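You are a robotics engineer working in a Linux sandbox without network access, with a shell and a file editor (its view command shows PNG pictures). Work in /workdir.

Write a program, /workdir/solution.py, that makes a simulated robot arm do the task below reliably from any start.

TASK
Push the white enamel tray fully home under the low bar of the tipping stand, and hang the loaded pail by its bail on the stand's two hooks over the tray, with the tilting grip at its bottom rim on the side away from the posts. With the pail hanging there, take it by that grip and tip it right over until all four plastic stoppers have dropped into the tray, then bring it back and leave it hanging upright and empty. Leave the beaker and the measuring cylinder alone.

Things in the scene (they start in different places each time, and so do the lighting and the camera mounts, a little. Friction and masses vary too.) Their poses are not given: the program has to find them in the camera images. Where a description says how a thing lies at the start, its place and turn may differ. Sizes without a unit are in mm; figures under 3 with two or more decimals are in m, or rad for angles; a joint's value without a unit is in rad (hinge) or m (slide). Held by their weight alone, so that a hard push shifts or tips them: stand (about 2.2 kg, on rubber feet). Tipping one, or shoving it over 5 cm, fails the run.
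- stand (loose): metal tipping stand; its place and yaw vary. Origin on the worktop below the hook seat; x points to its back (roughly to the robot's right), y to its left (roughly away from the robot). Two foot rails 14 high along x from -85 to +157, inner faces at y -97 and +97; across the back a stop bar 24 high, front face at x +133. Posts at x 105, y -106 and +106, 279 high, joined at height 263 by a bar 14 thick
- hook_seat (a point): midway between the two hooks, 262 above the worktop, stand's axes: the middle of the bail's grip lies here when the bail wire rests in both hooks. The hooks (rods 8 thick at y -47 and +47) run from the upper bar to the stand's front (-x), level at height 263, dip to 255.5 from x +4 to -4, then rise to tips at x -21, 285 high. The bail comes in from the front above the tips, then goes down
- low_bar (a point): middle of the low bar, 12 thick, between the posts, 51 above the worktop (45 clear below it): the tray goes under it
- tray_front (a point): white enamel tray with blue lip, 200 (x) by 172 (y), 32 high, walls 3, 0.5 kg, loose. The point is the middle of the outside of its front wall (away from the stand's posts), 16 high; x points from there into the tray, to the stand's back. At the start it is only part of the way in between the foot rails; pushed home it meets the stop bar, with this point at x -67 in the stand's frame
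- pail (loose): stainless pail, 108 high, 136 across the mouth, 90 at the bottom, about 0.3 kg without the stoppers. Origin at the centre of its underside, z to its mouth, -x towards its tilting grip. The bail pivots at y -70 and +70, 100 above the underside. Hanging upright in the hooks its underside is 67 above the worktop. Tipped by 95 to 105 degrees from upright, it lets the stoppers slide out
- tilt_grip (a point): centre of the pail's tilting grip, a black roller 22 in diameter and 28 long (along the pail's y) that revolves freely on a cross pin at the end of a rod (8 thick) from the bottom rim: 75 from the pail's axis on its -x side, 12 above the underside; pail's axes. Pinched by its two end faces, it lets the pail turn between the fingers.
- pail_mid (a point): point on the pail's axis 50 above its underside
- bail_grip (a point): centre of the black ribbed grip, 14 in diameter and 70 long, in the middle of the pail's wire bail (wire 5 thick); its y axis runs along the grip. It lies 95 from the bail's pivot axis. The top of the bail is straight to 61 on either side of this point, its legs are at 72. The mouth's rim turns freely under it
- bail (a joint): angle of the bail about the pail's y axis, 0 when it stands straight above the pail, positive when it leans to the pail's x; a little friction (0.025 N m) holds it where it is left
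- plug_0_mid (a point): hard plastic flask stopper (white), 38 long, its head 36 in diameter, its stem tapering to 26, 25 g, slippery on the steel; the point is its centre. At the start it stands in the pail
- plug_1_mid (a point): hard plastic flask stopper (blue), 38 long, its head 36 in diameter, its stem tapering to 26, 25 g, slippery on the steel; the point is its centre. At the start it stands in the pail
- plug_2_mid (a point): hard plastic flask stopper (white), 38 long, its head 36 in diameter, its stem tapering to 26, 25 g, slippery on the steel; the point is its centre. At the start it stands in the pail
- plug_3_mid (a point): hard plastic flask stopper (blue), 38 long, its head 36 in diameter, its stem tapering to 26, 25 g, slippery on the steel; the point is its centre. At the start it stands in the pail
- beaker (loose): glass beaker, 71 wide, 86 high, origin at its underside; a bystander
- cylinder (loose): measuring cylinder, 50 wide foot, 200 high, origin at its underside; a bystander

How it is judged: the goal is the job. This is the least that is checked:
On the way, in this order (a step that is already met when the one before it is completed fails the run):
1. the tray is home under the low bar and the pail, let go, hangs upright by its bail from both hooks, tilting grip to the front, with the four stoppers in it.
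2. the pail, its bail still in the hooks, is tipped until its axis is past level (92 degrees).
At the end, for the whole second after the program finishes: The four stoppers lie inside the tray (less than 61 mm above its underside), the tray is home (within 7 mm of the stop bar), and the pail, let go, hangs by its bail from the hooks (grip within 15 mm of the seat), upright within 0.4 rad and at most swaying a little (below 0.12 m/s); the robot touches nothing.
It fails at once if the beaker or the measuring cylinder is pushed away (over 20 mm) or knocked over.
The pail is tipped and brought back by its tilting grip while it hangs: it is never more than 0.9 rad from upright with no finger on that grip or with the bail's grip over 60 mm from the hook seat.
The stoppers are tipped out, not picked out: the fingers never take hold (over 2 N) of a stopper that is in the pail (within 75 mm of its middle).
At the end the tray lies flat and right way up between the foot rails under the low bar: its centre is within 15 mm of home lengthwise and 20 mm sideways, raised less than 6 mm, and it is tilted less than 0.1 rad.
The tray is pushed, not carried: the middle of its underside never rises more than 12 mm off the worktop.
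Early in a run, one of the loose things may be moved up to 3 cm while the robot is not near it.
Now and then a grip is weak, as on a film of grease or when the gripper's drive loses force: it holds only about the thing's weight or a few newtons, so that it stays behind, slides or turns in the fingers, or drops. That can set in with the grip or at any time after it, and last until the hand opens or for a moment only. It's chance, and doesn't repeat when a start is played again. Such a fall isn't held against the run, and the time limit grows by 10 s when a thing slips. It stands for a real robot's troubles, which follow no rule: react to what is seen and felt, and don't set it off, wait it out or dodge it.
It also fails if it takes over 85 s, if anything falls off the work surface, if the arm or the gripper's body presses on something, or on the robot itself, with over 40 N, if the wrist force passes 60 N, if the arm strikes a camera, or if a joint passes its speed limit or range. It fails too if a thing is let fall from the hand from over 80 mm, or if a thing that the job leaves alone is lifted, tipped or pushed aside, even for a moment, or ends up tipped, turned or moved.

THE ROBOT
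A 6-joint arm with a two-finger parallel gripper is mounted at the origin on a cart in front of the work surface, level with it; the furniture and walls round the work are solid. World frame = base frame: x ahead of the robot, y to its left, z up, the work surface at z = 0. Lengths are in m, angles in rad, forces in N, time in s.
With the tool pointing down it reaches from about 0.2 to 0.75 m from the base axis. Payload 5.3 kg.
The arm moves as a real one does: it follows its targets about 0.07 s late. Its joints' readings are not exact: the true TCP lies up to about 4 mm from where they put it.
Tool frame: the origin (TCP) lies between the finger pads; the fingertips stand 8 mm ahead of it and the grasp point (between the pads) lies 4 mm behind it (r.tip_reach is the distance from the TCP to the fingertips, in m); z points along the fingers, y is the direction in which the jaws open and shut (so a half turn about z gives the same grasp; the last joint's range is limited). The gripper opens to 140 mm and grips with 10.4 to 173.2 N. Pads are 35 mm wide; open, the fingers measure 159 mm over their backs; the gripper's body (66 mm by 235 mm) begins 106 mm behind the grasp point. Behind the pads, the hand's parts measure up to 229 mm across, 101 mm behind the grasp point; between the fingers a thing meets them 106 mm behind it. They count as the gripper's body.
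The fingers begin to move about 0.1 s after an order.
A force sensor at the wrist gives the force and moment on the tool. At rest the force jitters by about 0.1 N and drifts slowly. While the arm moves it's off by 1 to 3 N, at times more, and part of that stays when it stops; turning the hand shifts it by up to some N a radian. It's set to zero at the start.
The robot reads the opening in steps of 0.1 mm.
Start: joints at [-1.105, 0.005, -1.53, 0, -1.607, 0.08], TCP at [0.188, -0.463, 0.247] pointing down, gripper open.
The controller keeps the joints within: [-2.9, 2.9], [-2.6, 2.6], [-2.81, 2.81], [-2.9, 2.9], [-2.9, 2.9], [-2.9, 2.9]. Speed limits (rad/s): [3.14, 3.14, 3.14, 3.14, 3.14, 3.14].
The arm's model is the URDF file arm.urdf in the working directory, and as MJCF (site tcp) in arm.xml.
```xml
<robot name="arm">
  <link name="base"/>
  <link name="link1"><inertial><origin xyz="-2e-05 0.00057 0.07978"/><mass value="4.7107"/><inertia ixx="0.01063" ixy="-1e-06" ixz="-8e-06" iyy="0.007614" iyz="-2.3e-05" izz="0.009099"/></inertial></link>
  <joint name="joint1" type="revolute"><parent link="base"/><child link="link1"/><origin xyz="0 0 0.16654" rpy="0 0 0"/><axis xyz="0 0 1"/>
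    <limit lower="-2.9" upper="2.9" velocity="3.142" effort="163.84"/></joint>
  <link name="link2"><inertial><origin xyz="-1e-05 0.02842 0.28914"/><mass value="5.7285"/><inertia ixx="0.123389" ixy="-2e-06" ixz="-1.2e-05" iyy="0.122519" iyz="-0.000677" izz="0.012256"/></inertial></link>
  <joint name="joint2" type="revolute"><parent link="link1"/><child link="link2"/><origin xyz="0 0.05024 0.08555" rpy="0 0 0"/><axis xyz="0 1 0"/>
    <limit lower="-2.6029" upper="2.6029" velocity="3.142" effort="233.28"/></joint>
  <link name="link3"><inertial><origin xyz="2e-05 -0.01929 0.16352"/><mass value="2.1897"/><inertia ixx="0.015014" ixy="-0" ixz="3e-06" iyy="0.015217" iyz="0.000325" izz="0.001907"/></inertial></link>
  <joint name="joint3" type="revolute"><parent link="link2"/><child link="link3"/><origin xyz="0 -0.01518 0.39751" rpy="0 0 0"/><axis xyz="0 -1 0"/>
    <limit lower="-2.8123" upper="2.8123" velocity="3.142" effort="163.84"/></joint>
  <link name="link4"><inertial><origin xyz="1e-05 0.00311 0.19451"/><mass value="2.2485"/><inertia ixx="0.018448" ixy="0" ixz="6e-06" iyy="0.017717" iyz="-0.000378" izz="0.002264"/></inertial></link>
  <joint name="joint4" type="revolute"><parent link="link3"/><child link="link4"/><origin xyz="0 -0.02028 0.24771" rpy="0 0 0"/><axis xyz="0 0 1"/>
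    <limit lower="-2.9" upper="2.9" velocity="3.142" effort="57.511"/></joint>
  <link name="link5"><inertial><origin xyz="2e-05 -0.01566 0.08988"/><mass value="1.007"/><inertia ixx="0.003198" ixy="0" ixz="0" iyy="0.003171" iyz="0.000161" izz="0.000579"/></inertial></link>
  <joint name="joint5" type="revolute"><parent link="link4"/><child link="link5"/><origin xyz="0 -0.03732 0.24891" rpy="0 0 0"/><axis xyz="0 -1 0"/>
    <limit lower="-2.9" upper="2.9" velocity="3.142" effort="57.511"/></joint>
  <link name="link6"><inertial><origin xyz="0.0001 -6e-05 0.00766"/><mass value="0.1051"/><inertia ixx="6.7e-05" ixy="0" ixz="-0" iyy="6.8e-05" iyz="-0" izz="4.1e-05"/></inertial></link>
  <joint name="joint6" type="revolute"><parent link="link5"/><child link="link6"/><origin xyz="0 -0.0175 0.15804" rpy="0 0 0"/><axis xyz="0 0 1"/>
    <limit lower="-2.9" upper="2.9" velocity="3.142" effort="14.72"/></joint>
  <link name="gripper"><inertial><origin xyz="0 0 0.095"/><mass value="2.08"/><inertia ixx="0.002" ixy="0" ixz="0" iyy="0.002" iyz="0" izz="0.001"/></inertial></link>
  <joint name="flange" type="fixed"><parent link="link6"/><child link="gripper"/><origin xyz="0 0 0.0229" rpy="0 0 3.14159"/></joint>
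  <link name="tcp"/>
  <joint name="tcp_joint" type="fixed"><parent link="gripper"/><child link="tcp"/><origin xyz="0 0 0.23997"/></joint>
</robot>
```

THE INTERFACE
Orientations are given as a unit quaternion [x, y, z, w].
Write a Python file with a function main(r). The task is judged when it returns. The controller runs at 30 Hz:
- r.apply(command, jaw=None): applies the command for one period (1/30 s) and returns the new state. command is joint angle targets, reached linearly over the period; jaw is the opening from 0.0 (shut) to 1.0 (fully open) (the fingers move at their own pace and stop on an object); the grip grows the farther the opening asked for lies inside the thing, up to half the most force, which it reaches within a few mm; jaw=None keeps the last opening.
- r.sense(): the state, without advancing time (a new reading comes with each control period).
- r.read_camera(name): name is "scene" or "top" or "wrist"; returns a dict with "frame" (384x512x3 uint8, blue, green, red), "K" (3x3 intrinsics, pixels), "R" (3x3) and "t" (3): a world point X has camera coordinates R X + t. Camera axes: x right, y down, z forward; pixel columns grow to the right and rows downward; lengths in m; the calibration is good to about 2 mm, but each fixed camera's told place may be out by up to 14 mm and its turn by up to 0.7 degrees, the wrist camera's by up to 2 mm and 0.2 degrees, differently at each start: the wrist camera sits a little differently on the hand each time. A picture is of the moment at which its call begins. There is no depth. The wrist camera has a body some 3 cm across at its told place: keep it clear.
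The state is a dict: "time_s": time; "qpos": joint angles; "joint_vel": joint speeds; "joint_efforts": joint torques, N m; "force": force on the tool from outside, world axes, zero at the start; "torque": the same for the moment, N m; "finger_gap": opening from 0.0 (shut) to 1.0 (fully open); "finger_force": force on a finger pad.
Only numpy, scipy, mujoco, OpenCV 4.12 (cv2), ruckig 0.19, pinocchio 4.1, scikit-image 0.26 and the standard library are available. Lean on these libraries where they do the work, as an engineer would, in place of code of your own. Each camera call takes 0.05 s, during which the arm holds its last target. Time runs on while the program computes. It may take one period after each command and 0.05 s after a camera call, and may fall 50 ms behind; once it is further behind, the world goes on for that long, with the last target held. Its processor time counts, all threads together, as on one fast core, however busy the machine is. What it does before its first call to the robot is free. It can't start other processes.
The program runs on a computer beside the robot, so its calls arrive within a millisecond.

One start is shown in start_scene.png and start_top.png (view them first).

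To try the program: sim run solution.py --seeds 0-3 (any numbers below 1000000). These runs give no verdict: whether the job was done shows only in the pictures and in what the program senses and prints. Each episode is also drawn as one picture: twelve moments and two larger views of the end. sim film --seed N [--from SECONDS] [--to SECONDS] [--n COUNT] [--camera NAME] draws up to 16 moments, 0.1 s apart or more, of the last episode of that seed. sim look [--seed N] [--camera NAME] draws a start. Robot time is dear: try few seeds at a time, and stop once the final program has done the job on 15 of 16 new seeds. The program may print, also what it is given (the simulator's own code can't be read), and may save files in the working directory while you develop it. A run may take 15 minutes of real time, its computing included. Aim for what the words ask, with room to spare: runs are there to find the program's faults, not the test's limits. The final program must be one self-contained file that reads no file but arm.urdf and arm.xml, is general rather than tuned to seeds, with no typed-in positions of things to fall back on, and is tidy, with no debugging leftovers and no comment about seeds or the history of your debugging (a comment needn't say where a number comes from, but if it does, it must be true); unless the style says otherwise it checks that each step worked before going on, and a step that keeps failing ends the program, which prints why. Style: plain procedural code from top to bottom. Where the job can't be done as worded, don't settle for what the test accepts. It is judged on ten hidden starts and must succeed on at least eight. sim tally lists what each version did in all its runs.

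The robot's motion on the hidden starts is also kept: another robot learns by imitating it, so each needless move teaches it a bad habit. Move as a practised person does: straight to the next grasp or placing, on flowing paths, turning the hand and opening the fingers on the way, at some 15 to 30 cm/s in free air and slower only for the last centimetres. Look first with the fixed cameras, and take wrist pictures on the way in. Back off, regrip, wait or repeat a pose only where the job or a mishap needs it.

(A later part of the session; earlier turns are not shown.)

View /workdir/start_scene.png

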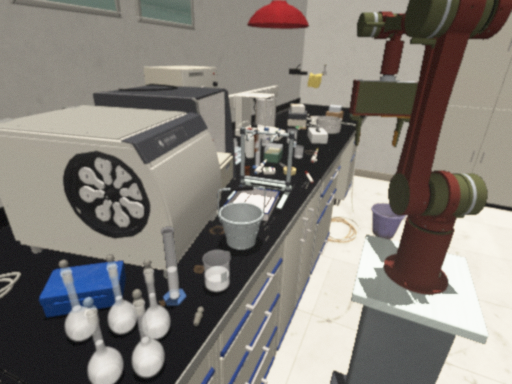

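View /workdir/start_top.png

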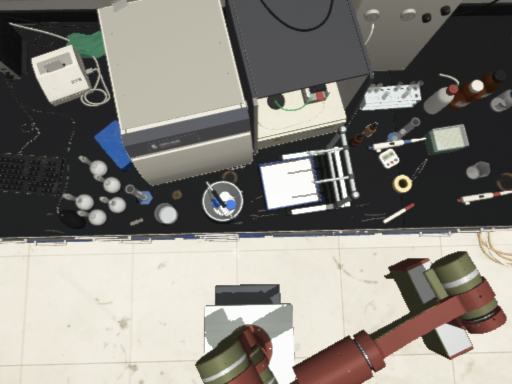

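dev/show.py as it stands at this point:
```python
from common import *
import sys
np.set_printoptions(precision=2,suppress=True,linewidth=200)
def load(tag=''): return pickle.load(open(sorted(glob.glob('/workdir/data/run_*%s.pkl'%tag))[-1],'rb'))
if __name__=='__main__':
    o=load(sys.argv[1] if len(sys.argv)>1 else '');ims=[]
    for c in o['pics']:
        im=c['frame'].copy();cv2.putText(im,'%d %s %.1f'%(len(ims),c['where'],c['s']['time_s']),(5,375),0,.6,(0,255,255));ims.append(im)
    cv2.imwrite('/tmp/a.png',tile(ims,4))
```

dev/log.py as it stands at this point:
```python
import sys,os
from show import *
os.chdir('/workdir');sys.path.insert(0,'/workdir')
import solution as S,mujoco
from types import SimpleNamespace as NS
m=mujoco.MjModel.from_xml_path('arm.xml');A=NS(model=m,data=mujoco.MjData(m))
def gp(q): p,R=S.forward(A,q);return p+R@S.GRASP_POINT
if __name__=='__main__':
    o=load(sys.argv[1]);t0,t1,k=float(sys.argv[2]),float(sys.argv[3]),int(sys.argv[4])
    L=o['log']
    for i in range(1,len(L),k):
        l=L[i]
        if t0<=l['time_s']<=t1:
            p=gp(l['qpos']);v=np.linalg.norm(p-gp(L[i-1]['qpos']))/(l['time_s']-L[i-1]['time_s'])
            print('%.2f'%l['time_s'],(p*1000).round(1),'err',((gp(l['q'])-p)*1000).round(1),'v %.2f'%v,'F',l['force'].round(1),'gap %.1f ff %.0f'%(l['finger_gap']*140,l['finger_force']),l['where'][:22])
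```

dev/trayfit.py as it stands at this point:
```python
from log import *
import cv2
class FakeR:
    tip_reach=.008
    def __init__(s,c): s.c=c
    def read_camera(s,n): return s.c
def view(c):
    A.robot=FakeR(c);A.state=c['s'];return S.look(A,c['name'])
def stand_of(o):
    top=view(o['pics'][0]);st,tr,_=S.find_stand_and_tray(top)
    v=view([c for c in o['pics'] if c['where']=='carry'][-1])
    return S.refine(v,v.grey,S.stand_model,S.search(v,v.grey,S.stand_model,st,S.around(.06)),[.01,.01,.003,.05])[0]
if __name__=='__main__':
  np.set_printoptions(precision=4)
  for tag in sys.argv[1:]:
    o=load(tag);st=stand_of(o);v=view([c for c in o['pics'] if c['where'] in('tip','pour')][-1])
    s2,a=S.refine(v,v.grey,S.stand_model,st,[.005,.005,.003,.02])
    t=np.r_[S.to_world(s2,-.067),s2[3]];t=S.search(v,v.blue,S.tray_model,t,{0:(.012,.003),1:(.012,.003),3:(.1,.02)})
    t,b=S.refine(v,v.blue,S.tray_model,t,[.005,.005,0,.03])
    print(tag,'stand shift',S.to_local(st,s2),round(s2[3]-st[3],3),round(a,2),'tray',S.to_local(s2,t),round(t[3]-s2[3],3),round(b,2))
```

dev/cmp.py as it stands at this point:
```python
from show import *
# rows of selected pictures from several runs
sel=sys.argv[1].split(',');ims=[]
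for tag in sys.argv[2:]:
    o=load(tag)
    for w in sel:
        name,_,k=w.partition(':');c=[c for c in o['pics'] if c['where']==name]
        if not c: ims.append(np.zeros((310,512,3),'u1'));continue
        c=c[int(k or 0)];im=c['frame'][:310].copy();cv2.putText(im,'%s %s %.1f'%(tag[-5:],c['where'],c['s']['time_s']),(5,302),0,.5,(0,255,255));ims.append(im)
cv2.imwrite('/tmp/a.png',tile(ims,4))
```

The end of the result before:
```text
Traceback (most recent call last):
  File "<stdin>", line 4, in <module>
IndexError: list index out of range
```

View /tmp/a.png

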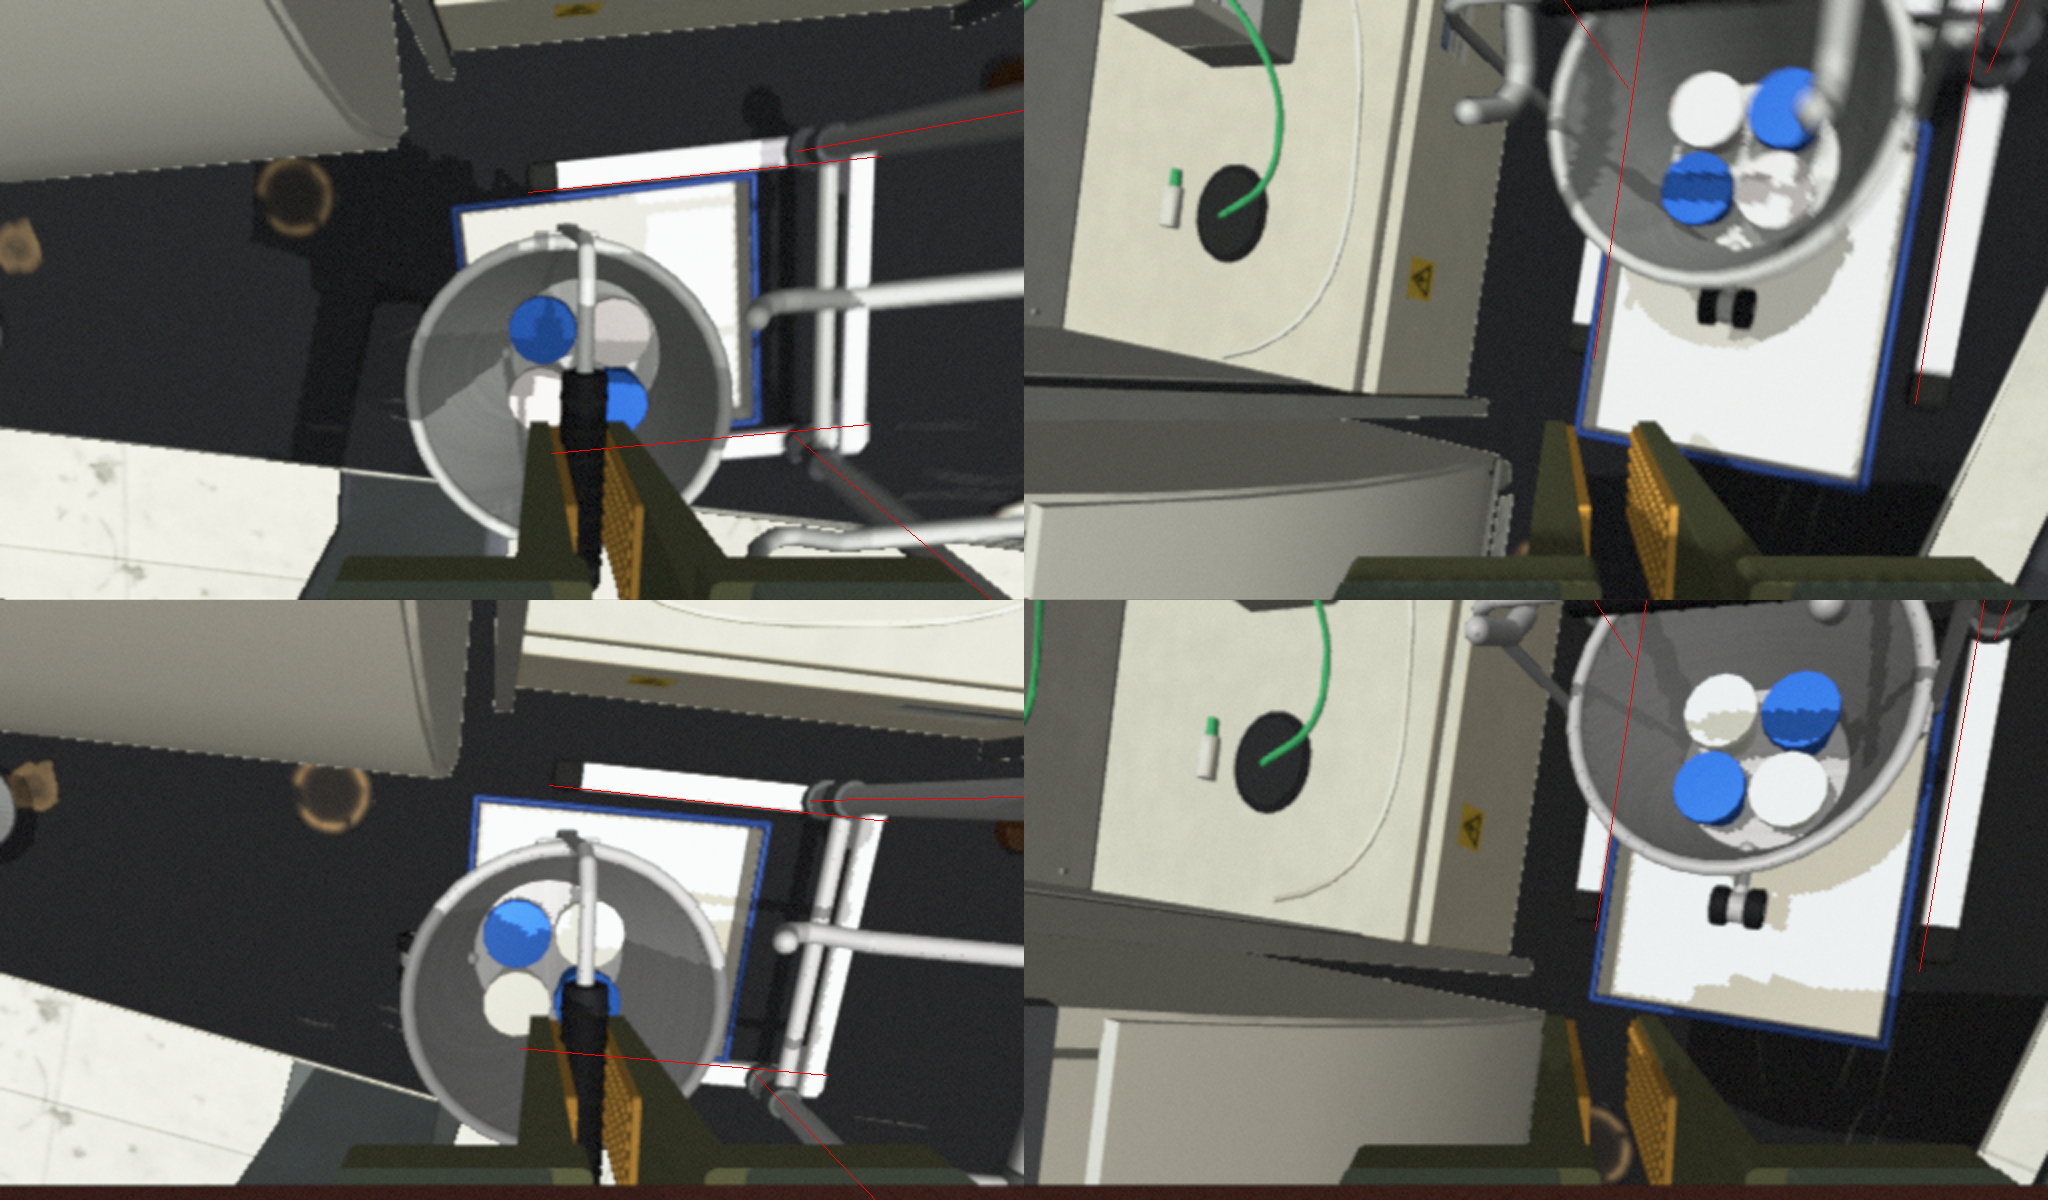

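```bash
cd /workdir/dev && python3 show.py 22118063965; python3 log.py 22118063965 4 9 3
```

View /tmp/a.png

```text
4.04 [511.8  42.6 190.4] err [-0.1 -0.3 -0.5] v 0.00 F [ 0.5 -0.8 -0. ] gap 67.6 ff 0 hang_pail/take_bail/pi
4.14 [511.7  42.4 190.3] err [-0.1 -0.1 -0.3] v 0.00 F [-0.1 -0.5 -0.2] gap 39.1 ff 0 hang_pail/take_bail/pi
4.24 [511.7  42.3 190.2] err [-0.  -0.1 -0.3] v 0.00 F [-0.1 -0.6  0.4] gap 13.2 ff 88 hang_pail/take_bail/pi
4.34 [511.6  42.3 190.2] err [-0.  -0.1 -0.2] v 0.00 F [ 0.5 -0.2  0.3] gap 12.8 ff 87 hang_pail/take_bail/pi
4.44 [511.6  42.3 190.2] err [-0.  -0.1  0.4] v 0.00 F [ 0.4 -0.4  0.4] gap 12.8 ff 87 hang_pail/carry/run/st
4.54 [511.6  42.3 190.2] err [-0.  -0.1  5. ] v 0.00 F [ 0.2 -0.4  0.3] gap 12.8 ff 87 hang_pail/carry/run/st
4.64 [510.9  42.  193.9] err [ 0.8  0.2 11.8] v 0.07 F [-0.3 -0.9 -6.3] gap 12.8 ff 87 hang_pail/carry/run/st
4.74 [510.6  41.7 206.5] err [ 1.   0.6 15. ] v 0.15 F [ 0.3 -0.5 -6.3] gap 12.8 ff 87 hang_pail/carry/run/st
4.84 [511.5  41.6 223.8] err [ 0.2  0.6 15.7] v 0.18 F [-0.1 -0.  -4.5] gap 12.8 ff 87 hang_pail/carry/run/st
4.94 [512.   41.3 242.3] err [-0.1  0.  15.2] v 0.19 F [ 0.2  1.2 -4.9] gap 12.8 ff 87 hang_pail/carry/run/st
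5.04 [512.8  38.9 261.9] err [ 0.1 -1.6 12. ] v 0.20 F [-0.5  1.3 -3.3] gap 12.8 ff 87 hang_pail/carry/run/st
5.14 [514.8  31.7 278.3] err [ 0.4 -3.7  7.4] v 0.17 F [-0.4  1.1 -3.3] gap 12.8 ff 87 hang_pail/carry/run/st
5.24 [517.7  19.7 288.8] err [ 1.  -6.2  3.4] v 0.16 F [-1.  -0.6 -3.4] gap 12.8 ff 87 hang_pail/carry/run/st
5.34 [521.5   3.4 293.6] err [ 2.  -9.5  1.5] v 0.19 F [-0.8  0.  -3.8] gap 12.8 ff 87 hang_pail/carry/run/st
5.44 [526.3 -17.8 296. ] err [  2.8 -11.4   1.7] v 0.23 F [ 0.   0.2 -4. ] gap 12.8 ff 87 hang_pail/carry/run/st
5.54 [532.1 -41.8 298.8] err [  2.9 -11.6   1.5] v 0.25 F [1.  0.1 0. ] gap 16.6 ff 0 hang_pail/carry/run/st
5.64 [538.  -66.2 301.6] err [  2.9 -11.2   1.2] v 0.25 F [-0.   1.   0.2] gap 17.8 ff 0 hang_pail/carry/run/st
5.74 [543.6 -90.  304.1] err [  2.8 -10.    1.1] v 0.24 F [ 0.7 -1.9  0.7] gap 10.2 ff 0 hang_pail/carry/run/st
5.84 [ 548.  -109.3  305.7] err [-0.   2.5  0.2] v 0.14 F [ 1.7 -7.4  0.1] gap 6.5 ff 0 hang_pail/find_pail_ag
5.94 [ 548.  -110.9  305.9] err [0.  4.2 0.1] v 0.02 F [-0.3 -1.  -0.5] gap 16.4 ff 0 hang_pail/find_pail_ag
6.04 [ 547.9 -108.3  306.1] err [ 0.1  1.6 -0.1] v 0.02 F [ 0.6 -1.4 -0.1] gap 43.5 ff 0 hang_pail/find_pail_ag
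6.14 [ 548.1 -107.2  305.9] err [-0.1  0.4  0.1] v 0.00 F [ 0.3 -1.  -0.5] gap 73.1 ff 0 hang_pail/find_pail_ag
6.24 [ 548.  -107.1  306.1] err [-0.   0.4 -0.1] v 0.00 F [-0.  -1.3 -0.4] gap 87.9 ff 0 hang_pail/find_pail_ag
6.39 [ 548.  -107.1  306.1] err [ 0.   0.4 -0.2] v 0.00 F [ 0.1 -1.1 -0.5] gap 89.9 ff 0 hang_pail/find_pail_ag
6.49 [ 548.  -106.8  306.1] err [-0.   0.  -0.1] v 0.01 F [ 0.  -0.8 -0.5] gap 90.0 ff 0 hang_pail/find_pail_ag
6.64 [ 548.  -106.5  306.1] err [-0.  -0.3 -0.1] v 0.00 F [ 0.2 -0.9 -0.2] gap 90.0 ff 0 hang_pail/find_pail_ag
6.74 [ 548.1 -106.5  306.2] err [-0.1 -0.3 -0.2] v 0.00 F [ 0.2 -0.9 -0.4] gap 90.0 ff 0 hang_pail/find_pail_ag
6.89 [ 548.1 -106.4  306.2] err [-0.  -0.3 -0.2] v 0.00 F [ 0.2 -1.  -0.3] gap 90.0 ff 0 hang_pail/find_pail_ag
6.99 [ 548.  -106.5  306.2] err [-0.  -0.3 -0.2] v 0.00 F [ 0.2 -0.9 -0.2] gap 90.0 ff 0 hang_pail/find_pail_ag
```

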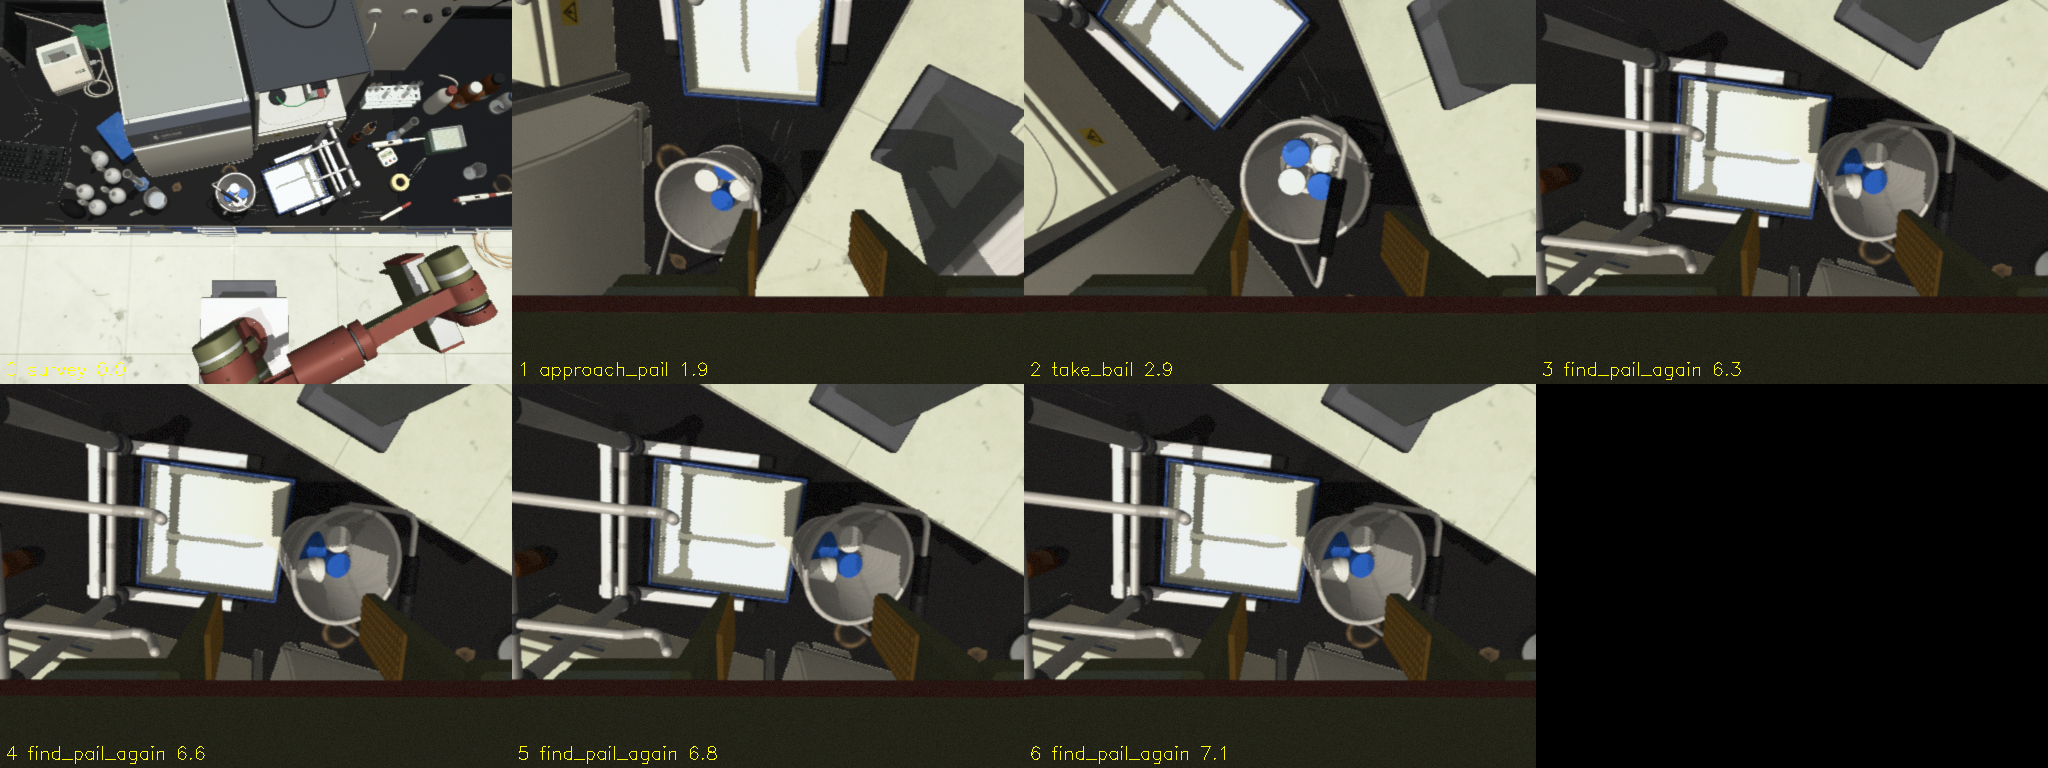

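```bash
cd /workdir/dev && python3 - <<'E'
from trayfit import *
import time
np.set_printoptions(precision=3)
o=load('22118063965');c=o['pics'][-1];v=view(c)
p,R=S.forward(A,c['s']['qpos']);ang=S.Rotation.from_matrix(R@S.FINGERS_DOWN).as_euler('ZXY')
for side in(np.pi/2,-np.pi/2):
    t=time.time();g=np.r_[p[:2],.1,ang[0]-side,0,0]
    q=S.search(v,v.grey,S.rim_model,g,S.around(.14));q,a=S.refine(v,v.grey,S.rim_model,q,[.01,.01,.002,0,0,0])
    q=S.search(v,v.grey,S.bail_model,q,{3:(.8,.05),4:(2.1,.04)});print(g,q,a,S.refine(v,v.grey,S.pail_model,q,[.005,.005,.002,.1,.1,0]),time.time()-t)
for tag in ['21915142680','21915142957','21915615538','21465183200','21915153654']:
    o=load(tag);st=stand_of(o)
    for c in o['pics']:
        if c['name']=='wrist' and c['where'] in('come_round','empty_pail','main'):
            p,a=S.fit_hanging_pail(view(c),st);print(tag,c['where'],S.to_local(st,S.roller_centre(p,p[5])),p[4:],round(a,2))
E
python3 cmp.py come_round,pour,empty_pail:-1,main 21915142680 21915142957 21465183200
```

View /tmp/a.png

```text
[ 0.548 -0.106  0.1   -4.213  0.     0.   ] [ 0.515 -0.031  0.101 -4.113  1.9    0.   ] 0.4081168038504464 (array([ 0.515, -0.032,  0.102, -4.159,  1.877,  0.   ]), np.float64(0.444807231426239)) 0.12386608123779297
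[ 0.548 -0.106  0.1   -1.072  0.     0.   ] [ 0.515 -0.031  0.101 -0.972 -1.9    0.   ] 0.4081167493547712 (array([ 0.514, -0.032,  0.102, -1.017, -1.874,  0.   ]), np.float64(0.4376310110092163)) 0.09454965591430664
21915142680 come_round [-0.068 -0.003  0.076] [-0.023 -0.049] 0.73
21915142680 empty_pail [-0.068 -0.002  0.074] [ 0.    -0.081] 0.01
21915142680 main [-0.067 -0.001  0.076] [-0.033 -0.058] 0.03
21915142957 come_round [-0.069 -0.002  0.078] [-0.032 -0.038] 0.6
21915142957 empty_pail [-0.085  0.001  0.088] [-0.023  0.143] 0.01
21915142957 main [-0.067 -0.     0.077] [-0.037 -0.051] 0.01
21915615538 come_round [-0.066 -0.003  0.075] [-0.074 -0.023] 0.81
21465183200 come_round [-0.07   0.002  0.076] [-0.012 -0.046] 0.63
21465183200 empty_pail [-0.063  0.002  0.07 ] [-0.002 -0.126] 0.01
21465183200 main [-0.067  0.002  0.072] [-0.02 -0.07] 0.03
21915153654 come_round [-0.07  -0.001  0.078] [-0.034 -0.019] 0.84
21915153654 empty_pail [-0.069 -0.     0.075] [-0.006 -0.059] 0.02
21915153654 main [-0.068  0.     0.076] [-0.036 -0.044] 0.02
```

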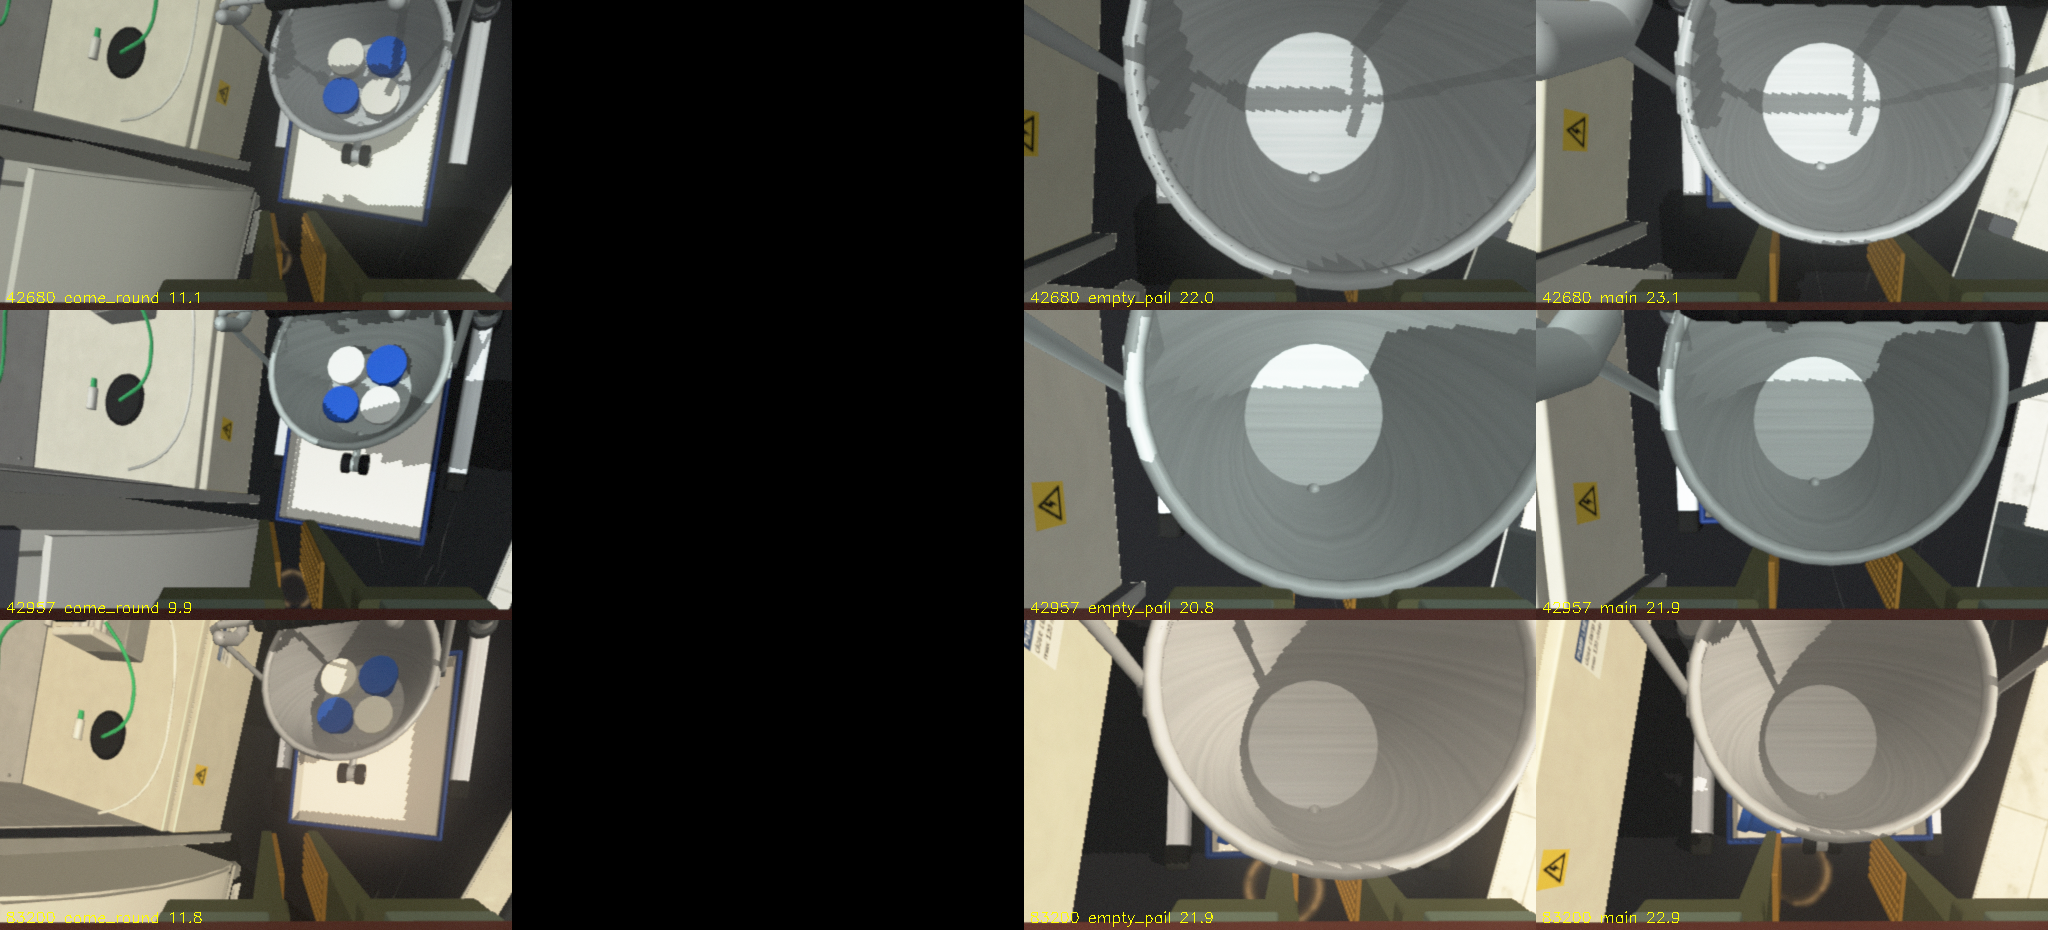

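```bash
cd /workdir/dev && python3 log.py 22123932659 12.8 16.2 2; python3 cmp.py come_round,pour,watch_pail:10,watch_pail:-1 22123932659
```

View /tmp/a.png

```text
12.82 [ 548.  -167.7   30.7] err [-0.1 -9.4 -0.1] v 0.11 F [-0.8  5.2  0.7] gap 18.0 ff 2 push_tray/feel_for/run
12.88 [ 549.4 -175.    30.6] err [-0.1 -9.4 -0.2] v 0.11 F [-1.   5.3  2.1] gap 18.0 ff 2 push_tray/feel_for/run
12.95 [ 550.9 -182.2   30.4] err [-0.3 -8.9 -0.2] v 0.11 F [-0.6  4.7  1.2] gap 18.0 ff 2 push_tray/feel_for/run
13.02 [ 552.2 -188.7   30.3] err [-0.6 -7.3 -0.2] v 0.10 F [-0.3  3.5  1.5] gap 18.0 ff 2 push_tray/feel_for/run
13.08 [ 553.1 -193.7   30.2] err [-1.  -4.9 -0.2] v 0.07 F [-0.6  2.9  1.2] gap 18.0 ff 2 push_tray/feel_for/run
13.15 [ 553.3 -196.5   30.2] err [-1.1 -2.6 -0.1] v 0.03 F [0.  4.1 2. ] gap 18.0 ff 2 push_tray/feel_for/run
13.22 [ 553.3 -197.7   30.2] err [-1.  -1.7 -0.2] v 0.01 F [-0.2  4.8  1.7] gap 18.0 ff 2 push_tray/feel_for/run
13.28 [ 553.1 -198.3   30.2] err [-0.7 -1.6 -0.2] v 0.01 F [-0.2  5.2  1.7] gap 18.0 ff 2 push_tray/feel_for/run
13.35 [ 553.  -199.1   30.2] err [-0.5 -1.6 -0.2] v 0.01 F [-0.4  5.3  2.3] gap 18.0 ff 2 push_tray/feel_for/run
13.42 [ 553.  -200.    30.2] err [-0.3 -1.5 -0.2] v 0.01 F [-0.6  5.5  2.5] gap 18.0 ff 3 push_tray/feel_for/run
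13.48 [ 553.  -201.    30.2] err [-0.2 -1.3 -0.2] v 0.02 F [-0.5  5.8  2.7] gap 18.0 ff 3 push_tray/feel_for/run
13.55 [ 553.1 -201.9   30.2] err [-0.  -1.2 -0.2] v 0.01 F [-0.7  5.7  2.7] gap 18.0 ff 3 push_tray/feel_for/run
13.62 [ 553.1 -202.8   30.2] err [ 0.1 -1.2 -0.1] v 0.01 F [-1.5  9.3  3.9] gap 18.0 ff 5 push_tray/feel_for/run
13.68 [ 553.2 -203.    30.1] err [-0.  -1.1 -0.1] v 0.00 F [-3.7 12.1  7. ] gap 18.0 ff 6 push_tray/feel_for/pau
13.75 [ 553.2 -202.9   30.1] err [-0.1 -1.   0.2] v 0.00 F [-3.8 11.6  6.7] gap 18.0 ff 6 push_tray/run/step/app
13.82 [ 553.3 -202.9   30.2] err [-0.3 -0.3  1.8] v 0.00 F [-2.7 11.   4.6] gap 18.0 ff 6 push_tray/run/step/app
13.88 [ 552.9 -203.    30.4] err [-0.1  1.   5.4] v 0.01 F [ 5.7 10.5 -1.7] gap 18.0 ff 5 push_tray/run/step/app
13.95 [ 550.9 -202.5   31.5] err [1.6 2.2 8.8] v 0.04 F [ 2.2  9.1 -3.8] gap 18.0 ff 4 empty_pail/take_roller
14.02 [ 549.2 -201.9   34.4] err [ 3.1  2.7 10. ] v 0.05 F [ 0.5  4.2 -3.1] gap 18.0 ff 2 empty_pail/take_roller
14.08 [ 548.3 -202.    38.2] err [4.  2.6 9.1] v 0.06 F [-1.9  0.9 -0.9] gap 28.1 ff 0 empty_pail/take_roller
14.15 [ 548.9 -202.6   43. ] err [3.6 1.5 7. ] v 0.08 F [-2.4  2.1 -2.8] gap 45.7 ff 0 empty_pail/take_roller
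14.22 [ 550.8 -203.4   49. ] err [ 2.2 -0.4  4.8] v 0.09 F [ 1.4 15.1 -2.1] gap 55.0 ff 7 empty_pail/take_roller
14.28 [ 552.5 -204.2   53.9] err [ 1.2 -2.9  4.5] v 0.08 F [-0.  22.1 -2. ] gap 57.2 ff 11 empty_pail/take_roller
14.35 [ 553.4 -206.2   58.8] err [ 0.9 -4.6  4.7] v 0.08 F [-0.3 21.8 -0.9] gap 57.7 ff 10 empty_pail/take_roller
14.42 [ 554.3 -208.5   63.7] err [ 0.5 -5.8  4.6] v 0.08 F [-0.1 22.3  0.4] gap 57.8 ff 11 empty_pail/take_roller
14.48 [ 555.2 -210.5   68.2] err [ 0.2 -6.7  4.1] v 0.07 F [-0.  22.2  1.1] gap 58.0 ff 11 empty_pail/take_roller
14.55 [ 555.8 -212.3   71.9] err [-0.1 -6.9  3.1] v 0.06 F [-1.  23.6  1. ] gap 58.0 ff 11 empty_pail/take_roller
14.62 [ 556.3 -214.    74.7] err [-0.4 -6.2  1.8] v 0.05 F [-0.1 22.9  1.8] gap 58.0 ff 11 empty_pail/take_roller
14.68 [ 556.5 -215.    76.2] err [-0.6 -5.6  0.7] v 0.02 F [ 0.5 23.6  1.9] gap 58.0 ff 11 empty_pail/take_roller
14.75 [ 556.9 -215.2   76.7] err [-0.9 -5.4  0.2] v 0.01 F [ 1.2 22.3  1.6] gap 58.0 ff 10 empty_pail/take_roller
14.82 [ 557.  -215.3   76.8] err [-1.  -5.2  0.2] v 0.00 F [-0.  19.9  1.7] gap 58.0 ff 14 empty_pail/take_roller
14.88 [ 556.8 -215.3   76.6] err [-0.9 -5.2  0.3] v 0.00 F [-0.4 20.8  2.5] gap 58.1 ff 14 empty_pail/take_roller
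14.95 [ 556.8 -215.3   76.5] err [-0.9 -5.3  0.5] v 0.00 F [ 0.5 20.   2.4] gap 58.1 ff 12 empty_pail/take_roller
15.02 [ 556.5 -216.5   76.7] err [-0.5 -4.1  0.2] v 0.04 F [-0.7 -3.4 -0.1] gap 58.1 ff 0 empty_pail/take_roller
15.08 [ 556.  -218.7   77.6] err [-0.1 -1.9 -0.6] v 0.03 F [0.1 0.7 0.1] gap 58.0 ff 0 empty_pail/take_roller
15.15 [ 556.  -219.5   77.8] err [-0.  -1.1 -0.8] v 0.01 F [-0.3  0.3  0.1] gap 54.6 ff 0 empty_pail/take_roller
15.22 [ 556.  -219.9   77.7] err [-0.  -0.7 -0.7] v 0.01 F [-0.2  0.4 -0.4] gap 39.5 ff 0 empty_pail/take_roller
15.28 [ 555.7 -220.3   77.6] err [ 0.3 -0.2 -0.6] v 0.01 F [-0.9  0.4  0. ] gap 27.4 ff 87 empty_pail/take_roller
15.35 [ 555.6 -220.7   77.4] err [ 0.3  0.1 -0.4] v 0.00 F [-1.8 -0.   0.3] gap 27.4 ff 86 empty_pail/take_roller
15.42 [ 555.6 -220.9   77.2] err [ 0.4  0.3 -0.2] v 0.00 F [-1.3  0.   0.5] gap 27.4 ff 86 empty_pail/pour/swing/
15.48 [ 555.5 -220.9   77.1] err [0.3 0.9 0.2] v 0.00 F [-1.5  0.   0.2] gap 27.4 ff 86 empty_pail/pour/swing/
15.55 [ 555.2 -221.1   77.6] err [0.4 2.2 0.7] v 0.01 F [-1.9  0.7 -2. ] gap 27.4 ff 87 empty_pail/pour/swing/
15.62 [ 555.2 -220.5   79.1] err [-0.1  4.   1.2] v 0.03 F [-1.6 -0.  -1.4] gap 27.4 ff 87 empty_pail/pour/swing/
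15.68 [ 554.8 -217.3   80.4] err [-0.3  4.2  3. ] v 0.06 F [-3.  -0.7 -0.6] gap 27.4 ff 87 empty_pail/pour/swing/
15.75 [ 553.8 -212.8   82.1] err [-0.3  4.2  5.5] v 0.08 F [-2.8 -0.7 -2. ] gap 27.4 ff 87 empty_pail/pour/swing/
15.82 [ 552.6 -208.    85.1] err [-0.1  4.4  8.1] v 0.09 F [-2.7  0.6 -2.6] gap 27.4 ff 87 empty_pail/pour/swing/
15.88 [ 551.5 -202.8   89.7] err [ 0.1  4.5 10.3] v 0.11 F [-2.2 -0.5 -2.3] gap 27.4 ff 87 empty_pail/pour/swing/
15.95 [ 550.4 -197.4   95.6] err [ 0.2  4.2 11.9] v 0.13 F [-2.   0.2 -2.9] gap 27.4 ff 87 empty_pail/pour/swing/
16.02 [ 549.4 -192.2  102.7] err [ 0.3  3.5 12.8] v 0.13 F [-2.6  0.5 -2.1] gap 27.4 ff 87 empty_pail/pour/swing/
16.08 [ 548.6 -187.7  110.6] err [ 0.3  2.9 13.3] v 0.14 F [-3.2 -0.3 -2.2] gap 27.4 ff 87 empty_pail/pour/swing/
16.15 [ 547.9 -183.9  119.1] err [ 0.3  2.3 13.4] v 0.14 F [-2.7 -0.6 -1.6] gap 27.4 ff 87 empty_pail/pour/swing/
```

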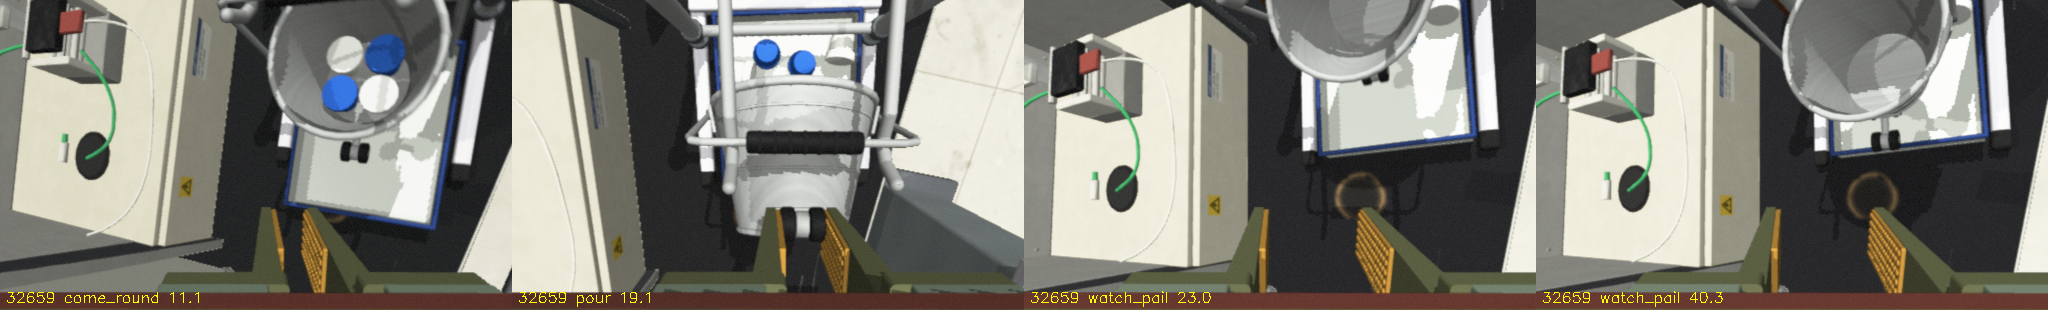

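```bash
cd /workdir/dev && python3 - <<'E'
from trayfit import *
import glob
for f in sorted(glob.glob('/workdir/data/run_*.pkl')):
    tag=f[-15:-4];o=load(tag);L=o['log']
    T=[l for l in L if 'take_roller' in l['where']]
    if not T: continue
    F=np.array([np.linalg.norm(l['force']) for l in T]);print(tag,'take_roller max F %.1f'%F.max(),'n>6',(F>6).sum(),F[:12].round())
E
python3 log.py 21915142680 13.5 15.2 2; python3 - <<'E'
import pickle,numpy as np
R=pickle.load(open('/workdir/data/looks.pkl','rb'));print(R[0])
E
cat /workdir/dev/looks.py | head -40
```

```text
19685929741 take_roller max F 2.6 n>6 0 [1. 1. 1. 1. 2. 1. 1. 1. 2. 2. 2. 2.]
19686238570 take_roller max F 3.3 n>6 0 [1. 1. 1. 1. 1. 1. 1. 1. 1. 1. 1. 1.]
19686328765 take_roller max F 2.3 n>6 0 [1. 1. 1. 1. 0. 0. 0. 1. 1. 0. 1. 1.]
19686337710 take_roller max F 2.7 n>6 0 [1. 0. 0. 0. 1. 1. 2. 1. 1. 2. 2. 2.]
19867116841 take_roller max F 8.3 n>6 2 [8. 7. 5. 2. 1. 1. 1. 0. 1. 1. 1. 1.]
19867395627 take_roller max F 9.1 n>6 1 [9. 6. 2. 1. 1. 1. 1. 1. 1. 1. 1. 1.]
19867612462 take_roller max F 7.4 n>6 1 [7. 6. 3. 2. 1. 1. 1. 0. 1. 1. 1. 1.]
21395642397 take_roller max F 39.4 n>6 3 [ 1.  1.  1.  2.  2.  2.  1. 17. 27. 39.]
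21429395936 take_roller max F 37.4 n>6 2 [1. 1. 1. 1. 1. 1. 1. 1. 1. 2. 1. 1.]
21465183200 take_roller max F 1.6 n>6 0 [1. 1. 1. 1. 1. 1. 1. 0. 1. 1. 1. 1.]
21915142680 take_roller max F 2.8 n>6 0 [1. 2. 1. 2. 2. 2. 2. 3. 2. 2. 2. 1.]
21915142957 take_roller max F 2.9 n>6 0 [1. 1. 1. 1. 1. 3. 3. 2. 1. 1. 1. 1.]
21915153654 take_roller max F 3.1 n>6 0 [2. 2. 1. 0. 1. 2. 3. 2. 1. 1. 1. 1.]
21915615538 take_roller max F 52.7 n>6 1 [2. 1. 1. 1. 2. 2. 3. 3. 3. 2. 1. 1.]
22123932659 take_roller max F 23.7 n>6 27 [10.  8.  5.  3.  2.  2.  4.  7. 15. 21. 22. 22.]
13.55 [563.2 -89.9  30. ] err [ 0.7 -1.3 -0.1] v 0.02 F [-2.1  6.2  4.4] gap 18.0 ff 3 push_tray/feel_for/run
13.62 [563.3 -91.2  30. ] err [ 1.  -1.2 -0.1] v 0.02 F [-2.1  6.5  4.5] gap 18.0 ff 3 push_tray/feel_for/run
13.68 [563.4 -92.4  30. ] err [ 1.2 -1.1 -0.1] v 0.02 F [-1.9  7.   5.3] gap 18.0 ff 3 push_tray/feel_for/run
13.75 [563.5 -93.7  30. ] err [ 1.5 -1.  -0. ] v 0.02 F [-2.1  7.1  6.2] gap 18.0 ff 3 push_tray/feel_for/run
13.82 [563.7 -94.5  30. ] err [ 1.5 -0.7 -0. ] v 0.01 F [-4.7 14.9  9.1] gap 18.0 ff 8 push_tray/feel_for/pau
13.88 [563.7 -94.4  30. ] err [ 1.4 -0.7  0. ] v 0.00 F [-5.8 13.4  9.8] gap 18.0 ff 7 push_tray/run/step
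13.95 [563.7 -94.4  30. ] err [ 1.2 -0.3  0.7] v 0.00 F [-6.1 13.5  9.6] gap 18.0 ff 7 push_tray/run/step
14.02 [563.8 -94.4  30. ] err [0.7 1.3 3.2] v 0.00 F [-5.3 12.4  7. ] gap 18.0 ff 7 push_tray/run/step
14.08 [563.2 -94.1  30.5] err [0.5 3.5 6.8] v 0.02 F [ 0.8  2.  -0.8] gap 18.0 ff 1 push_tray/run/step
14.15 [560.9 -93.5  32.7] err [2.  5.5 8.9] v 0.06 F [-0.9 -0.3 -0.6] gap 18.0 ff 0 empty_pail/take_roller
14.22 [560.1 -91.4  36.9] err [2.2 5.2 8.1] v 0.08 F [-1.3  0.3 -0.1] gap 18.0 ff 0 empty_pail/take_roller
14.28 [560.3 -89.5  41.5] err [1.8 3.4 6. ] v 0.07 F [-1.1  0.9  0.7] gap 28.1 ff 0 empty_pail/take_roller
14.35 [560.9 -87.9  45.9] err [1.3 0.5 4.4] v 0.08 F [-1.6  1.2 -1.5] gap 45.7 ff 0 empty_pail/take_roller
14.42 [562.3 -87.7  51.7] err [ 0.1 -1.9  2.7] v 0.09 F [-1.8  1.1  0.3] gap 55.0 ff 0 empty_pail/take_roller
14.48 [563.  -89.   57.2] err [-0.4 -3.2  2.4] v 0.09 F [-0.9  1.3 -0.9] gap 57.3 ff 0 empty_pail/take_roller
14.55 [563.6 -91.   62.9] err [-0.8 -4.1  2.2] v 0.09 F [-0.8  0.5  0.5] gap 57.8 ff 0 empty_pail/take_roller
14.62 [564.2 -93.4  68.8] err [-1.2 -4.4  1.6] v 0.10 F [-0.6 -0.3  0.5] gap 58.0 ff 0 empty_pail/take_roller
14.68 [564.8 -95.9  74.3] err [-1.6 -4.2  0.4] v 0.09 F [-0.3 -0.   1.9] gap 58.0 ff 0 empty_pail/take_roller
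14.75 [565.2 -98.1  78.7] err [-1.9 -3.5 -1.1] v 0.07 F [-0.1 -0.8  1.3] gap 58.0 ff 0 empty_pail/take_roller
14.82 [565.4 -99.7  81.6] err [-2.1 -2.8 -2.4] v 0.04 F [ 0.2 -1.2  0.5] gap 58.0 ff 0 empty_pail/take_roller
14.88 [ 565.4 -100.6   83. ] err [-2.  -2.1 -3.4] v 0.02 F [ 0.  -0.6  0.8] gap 58.0 ff 0 empty_pail/take_roller
14.95 [ 565.  -101.1   83.1] err [-1.6 -1.6 -3.4] v 0.01 F [ 0.3 -0.   0.5] gap 58.0 ff 0 empty_pail/take_roller
15.02 [ 564.  -101.3   82. ] err [-0.6 -1.4 -2.3] v 0.02 F [-0.6 -1.3  0.7] gap 58.0 ff 0 empty_pail/take_roller
15.08 [ 563.3 -101.3   80.9] err [ 0.1 -1.4 -1.2] v 0.02 F [-0.2 -0.   0.7] gap 58.0 ff 0 empty_pail/take_roller
15.15 [ 563.1 -102.2   80.5] err [ 0.3 -0.5 -0.8] v 0.02 F [-0.5 -0.4  0.5] gap 58.0 ff 0 empty_pail/take_roller
(100, array([ 0.59576036, -0.21569727,  0.        , -1.4243945 ]), array([ 0.57647241, -0.09090821,  0.        , -1.41261032]), array([ 0.53146603, -0.00734296,  0.1       , -1.32417783, -0.322779  ,
        0.        ]), np.float64(0.9093774648813101), np.float64(0.8092613220214844), np.float64(0.8571428571428561))
from trayfit import *
from scipy.spatial.transform import Rotation as Rot
np.set_printoptions(precision=3)
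o=pickle.load(open(sorted(glob.glob('/workdir/data/survey_*'))[0],'rb'));ref=o['top']
A.state=o['log'][0][1]
sift=cv2.SIFT_create();g=lambda f:cv2.resize(cv2.cvtColor(f,cv2.COLOR_BGR2GRAY),None,fx=2,fy=2)
mask=np.zeros((768,1024),'u1');mask[240:480]=255;mask[240:460,400:760]=0;mask[240:360,220:520]=0
k0,d0=sift.detectAndCompute(g(ref['frame']),mask)
C=-ref['R'].T@ref['t'];X=[]
for k in k0:
    d=ref['R'].T@np.linalg.solve(ref['K'],[k.pt[0]/2-.25,k.pt[1]/2-.25,1]);X.append(C+d*(0.02-C[2])/d[2]+[.011,-.015,0])
X=np.array(X);rows=[];ims=[]
for f in sorted(glob.glob('/workdir/data/looks/*.png')):
    fr=cv2.imread(f);k,d=sift.detectAndCompute(g(fr),None)
    m=[a for a,b in cv2.BFMatcher().knnMatch(d0,d,k=2) if a.distance<.75*b.distance]
    P=X[[a.queryIdx for a in m]];U=np.array([k[a.trainIdx].pt for a in m])/2-.25
    def cam(x): R=Rot.from_rotvec(x[:3]).as_matrix()@ref['R'];return R,-R@(C+x[3:])
    def res(x):
        R,t=cam(x);p=(P@R.T+t)@ref['K'].T;return np.r_[(p[:,:2]/p[:,2:]-U).ravel(),x[3:]/.03]
    x=S.least_squares(res,np.zeros(6),loss='soft_l1').x;x=S.least_squares(res,x,loss='cauchy',f_scale=.5).x
    R,t=cam(x);v=view(dict(frame=fr,K=ref['K'],R=R,t=t,name='top',s=A.state))
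    st,tr,a=S.find_stand_and_tray(v);p,b=S.find_pail(v)
    rows.append((int(f[-7:-4]),st,tr,p,a,b,S.crampedness(v,st)))
pickle.dump(rows,open('/workdir/data/looks.pkl','wb'))
T=np.array([np.r_[st[[0,1,3]],S.to_local(st,tr)[:2],p[[0,1]],abs(p[4]),a,b] for _,st,tr,p,a,b,_ in rows])
print(np.percentile(T,[0,2,10,50,90,98,100],axis=0))
for r,t in zip(rows,T):
    if t[-1]<.62 or t[-2]<.7 or t[7]>.45: print(r[0],t)
```

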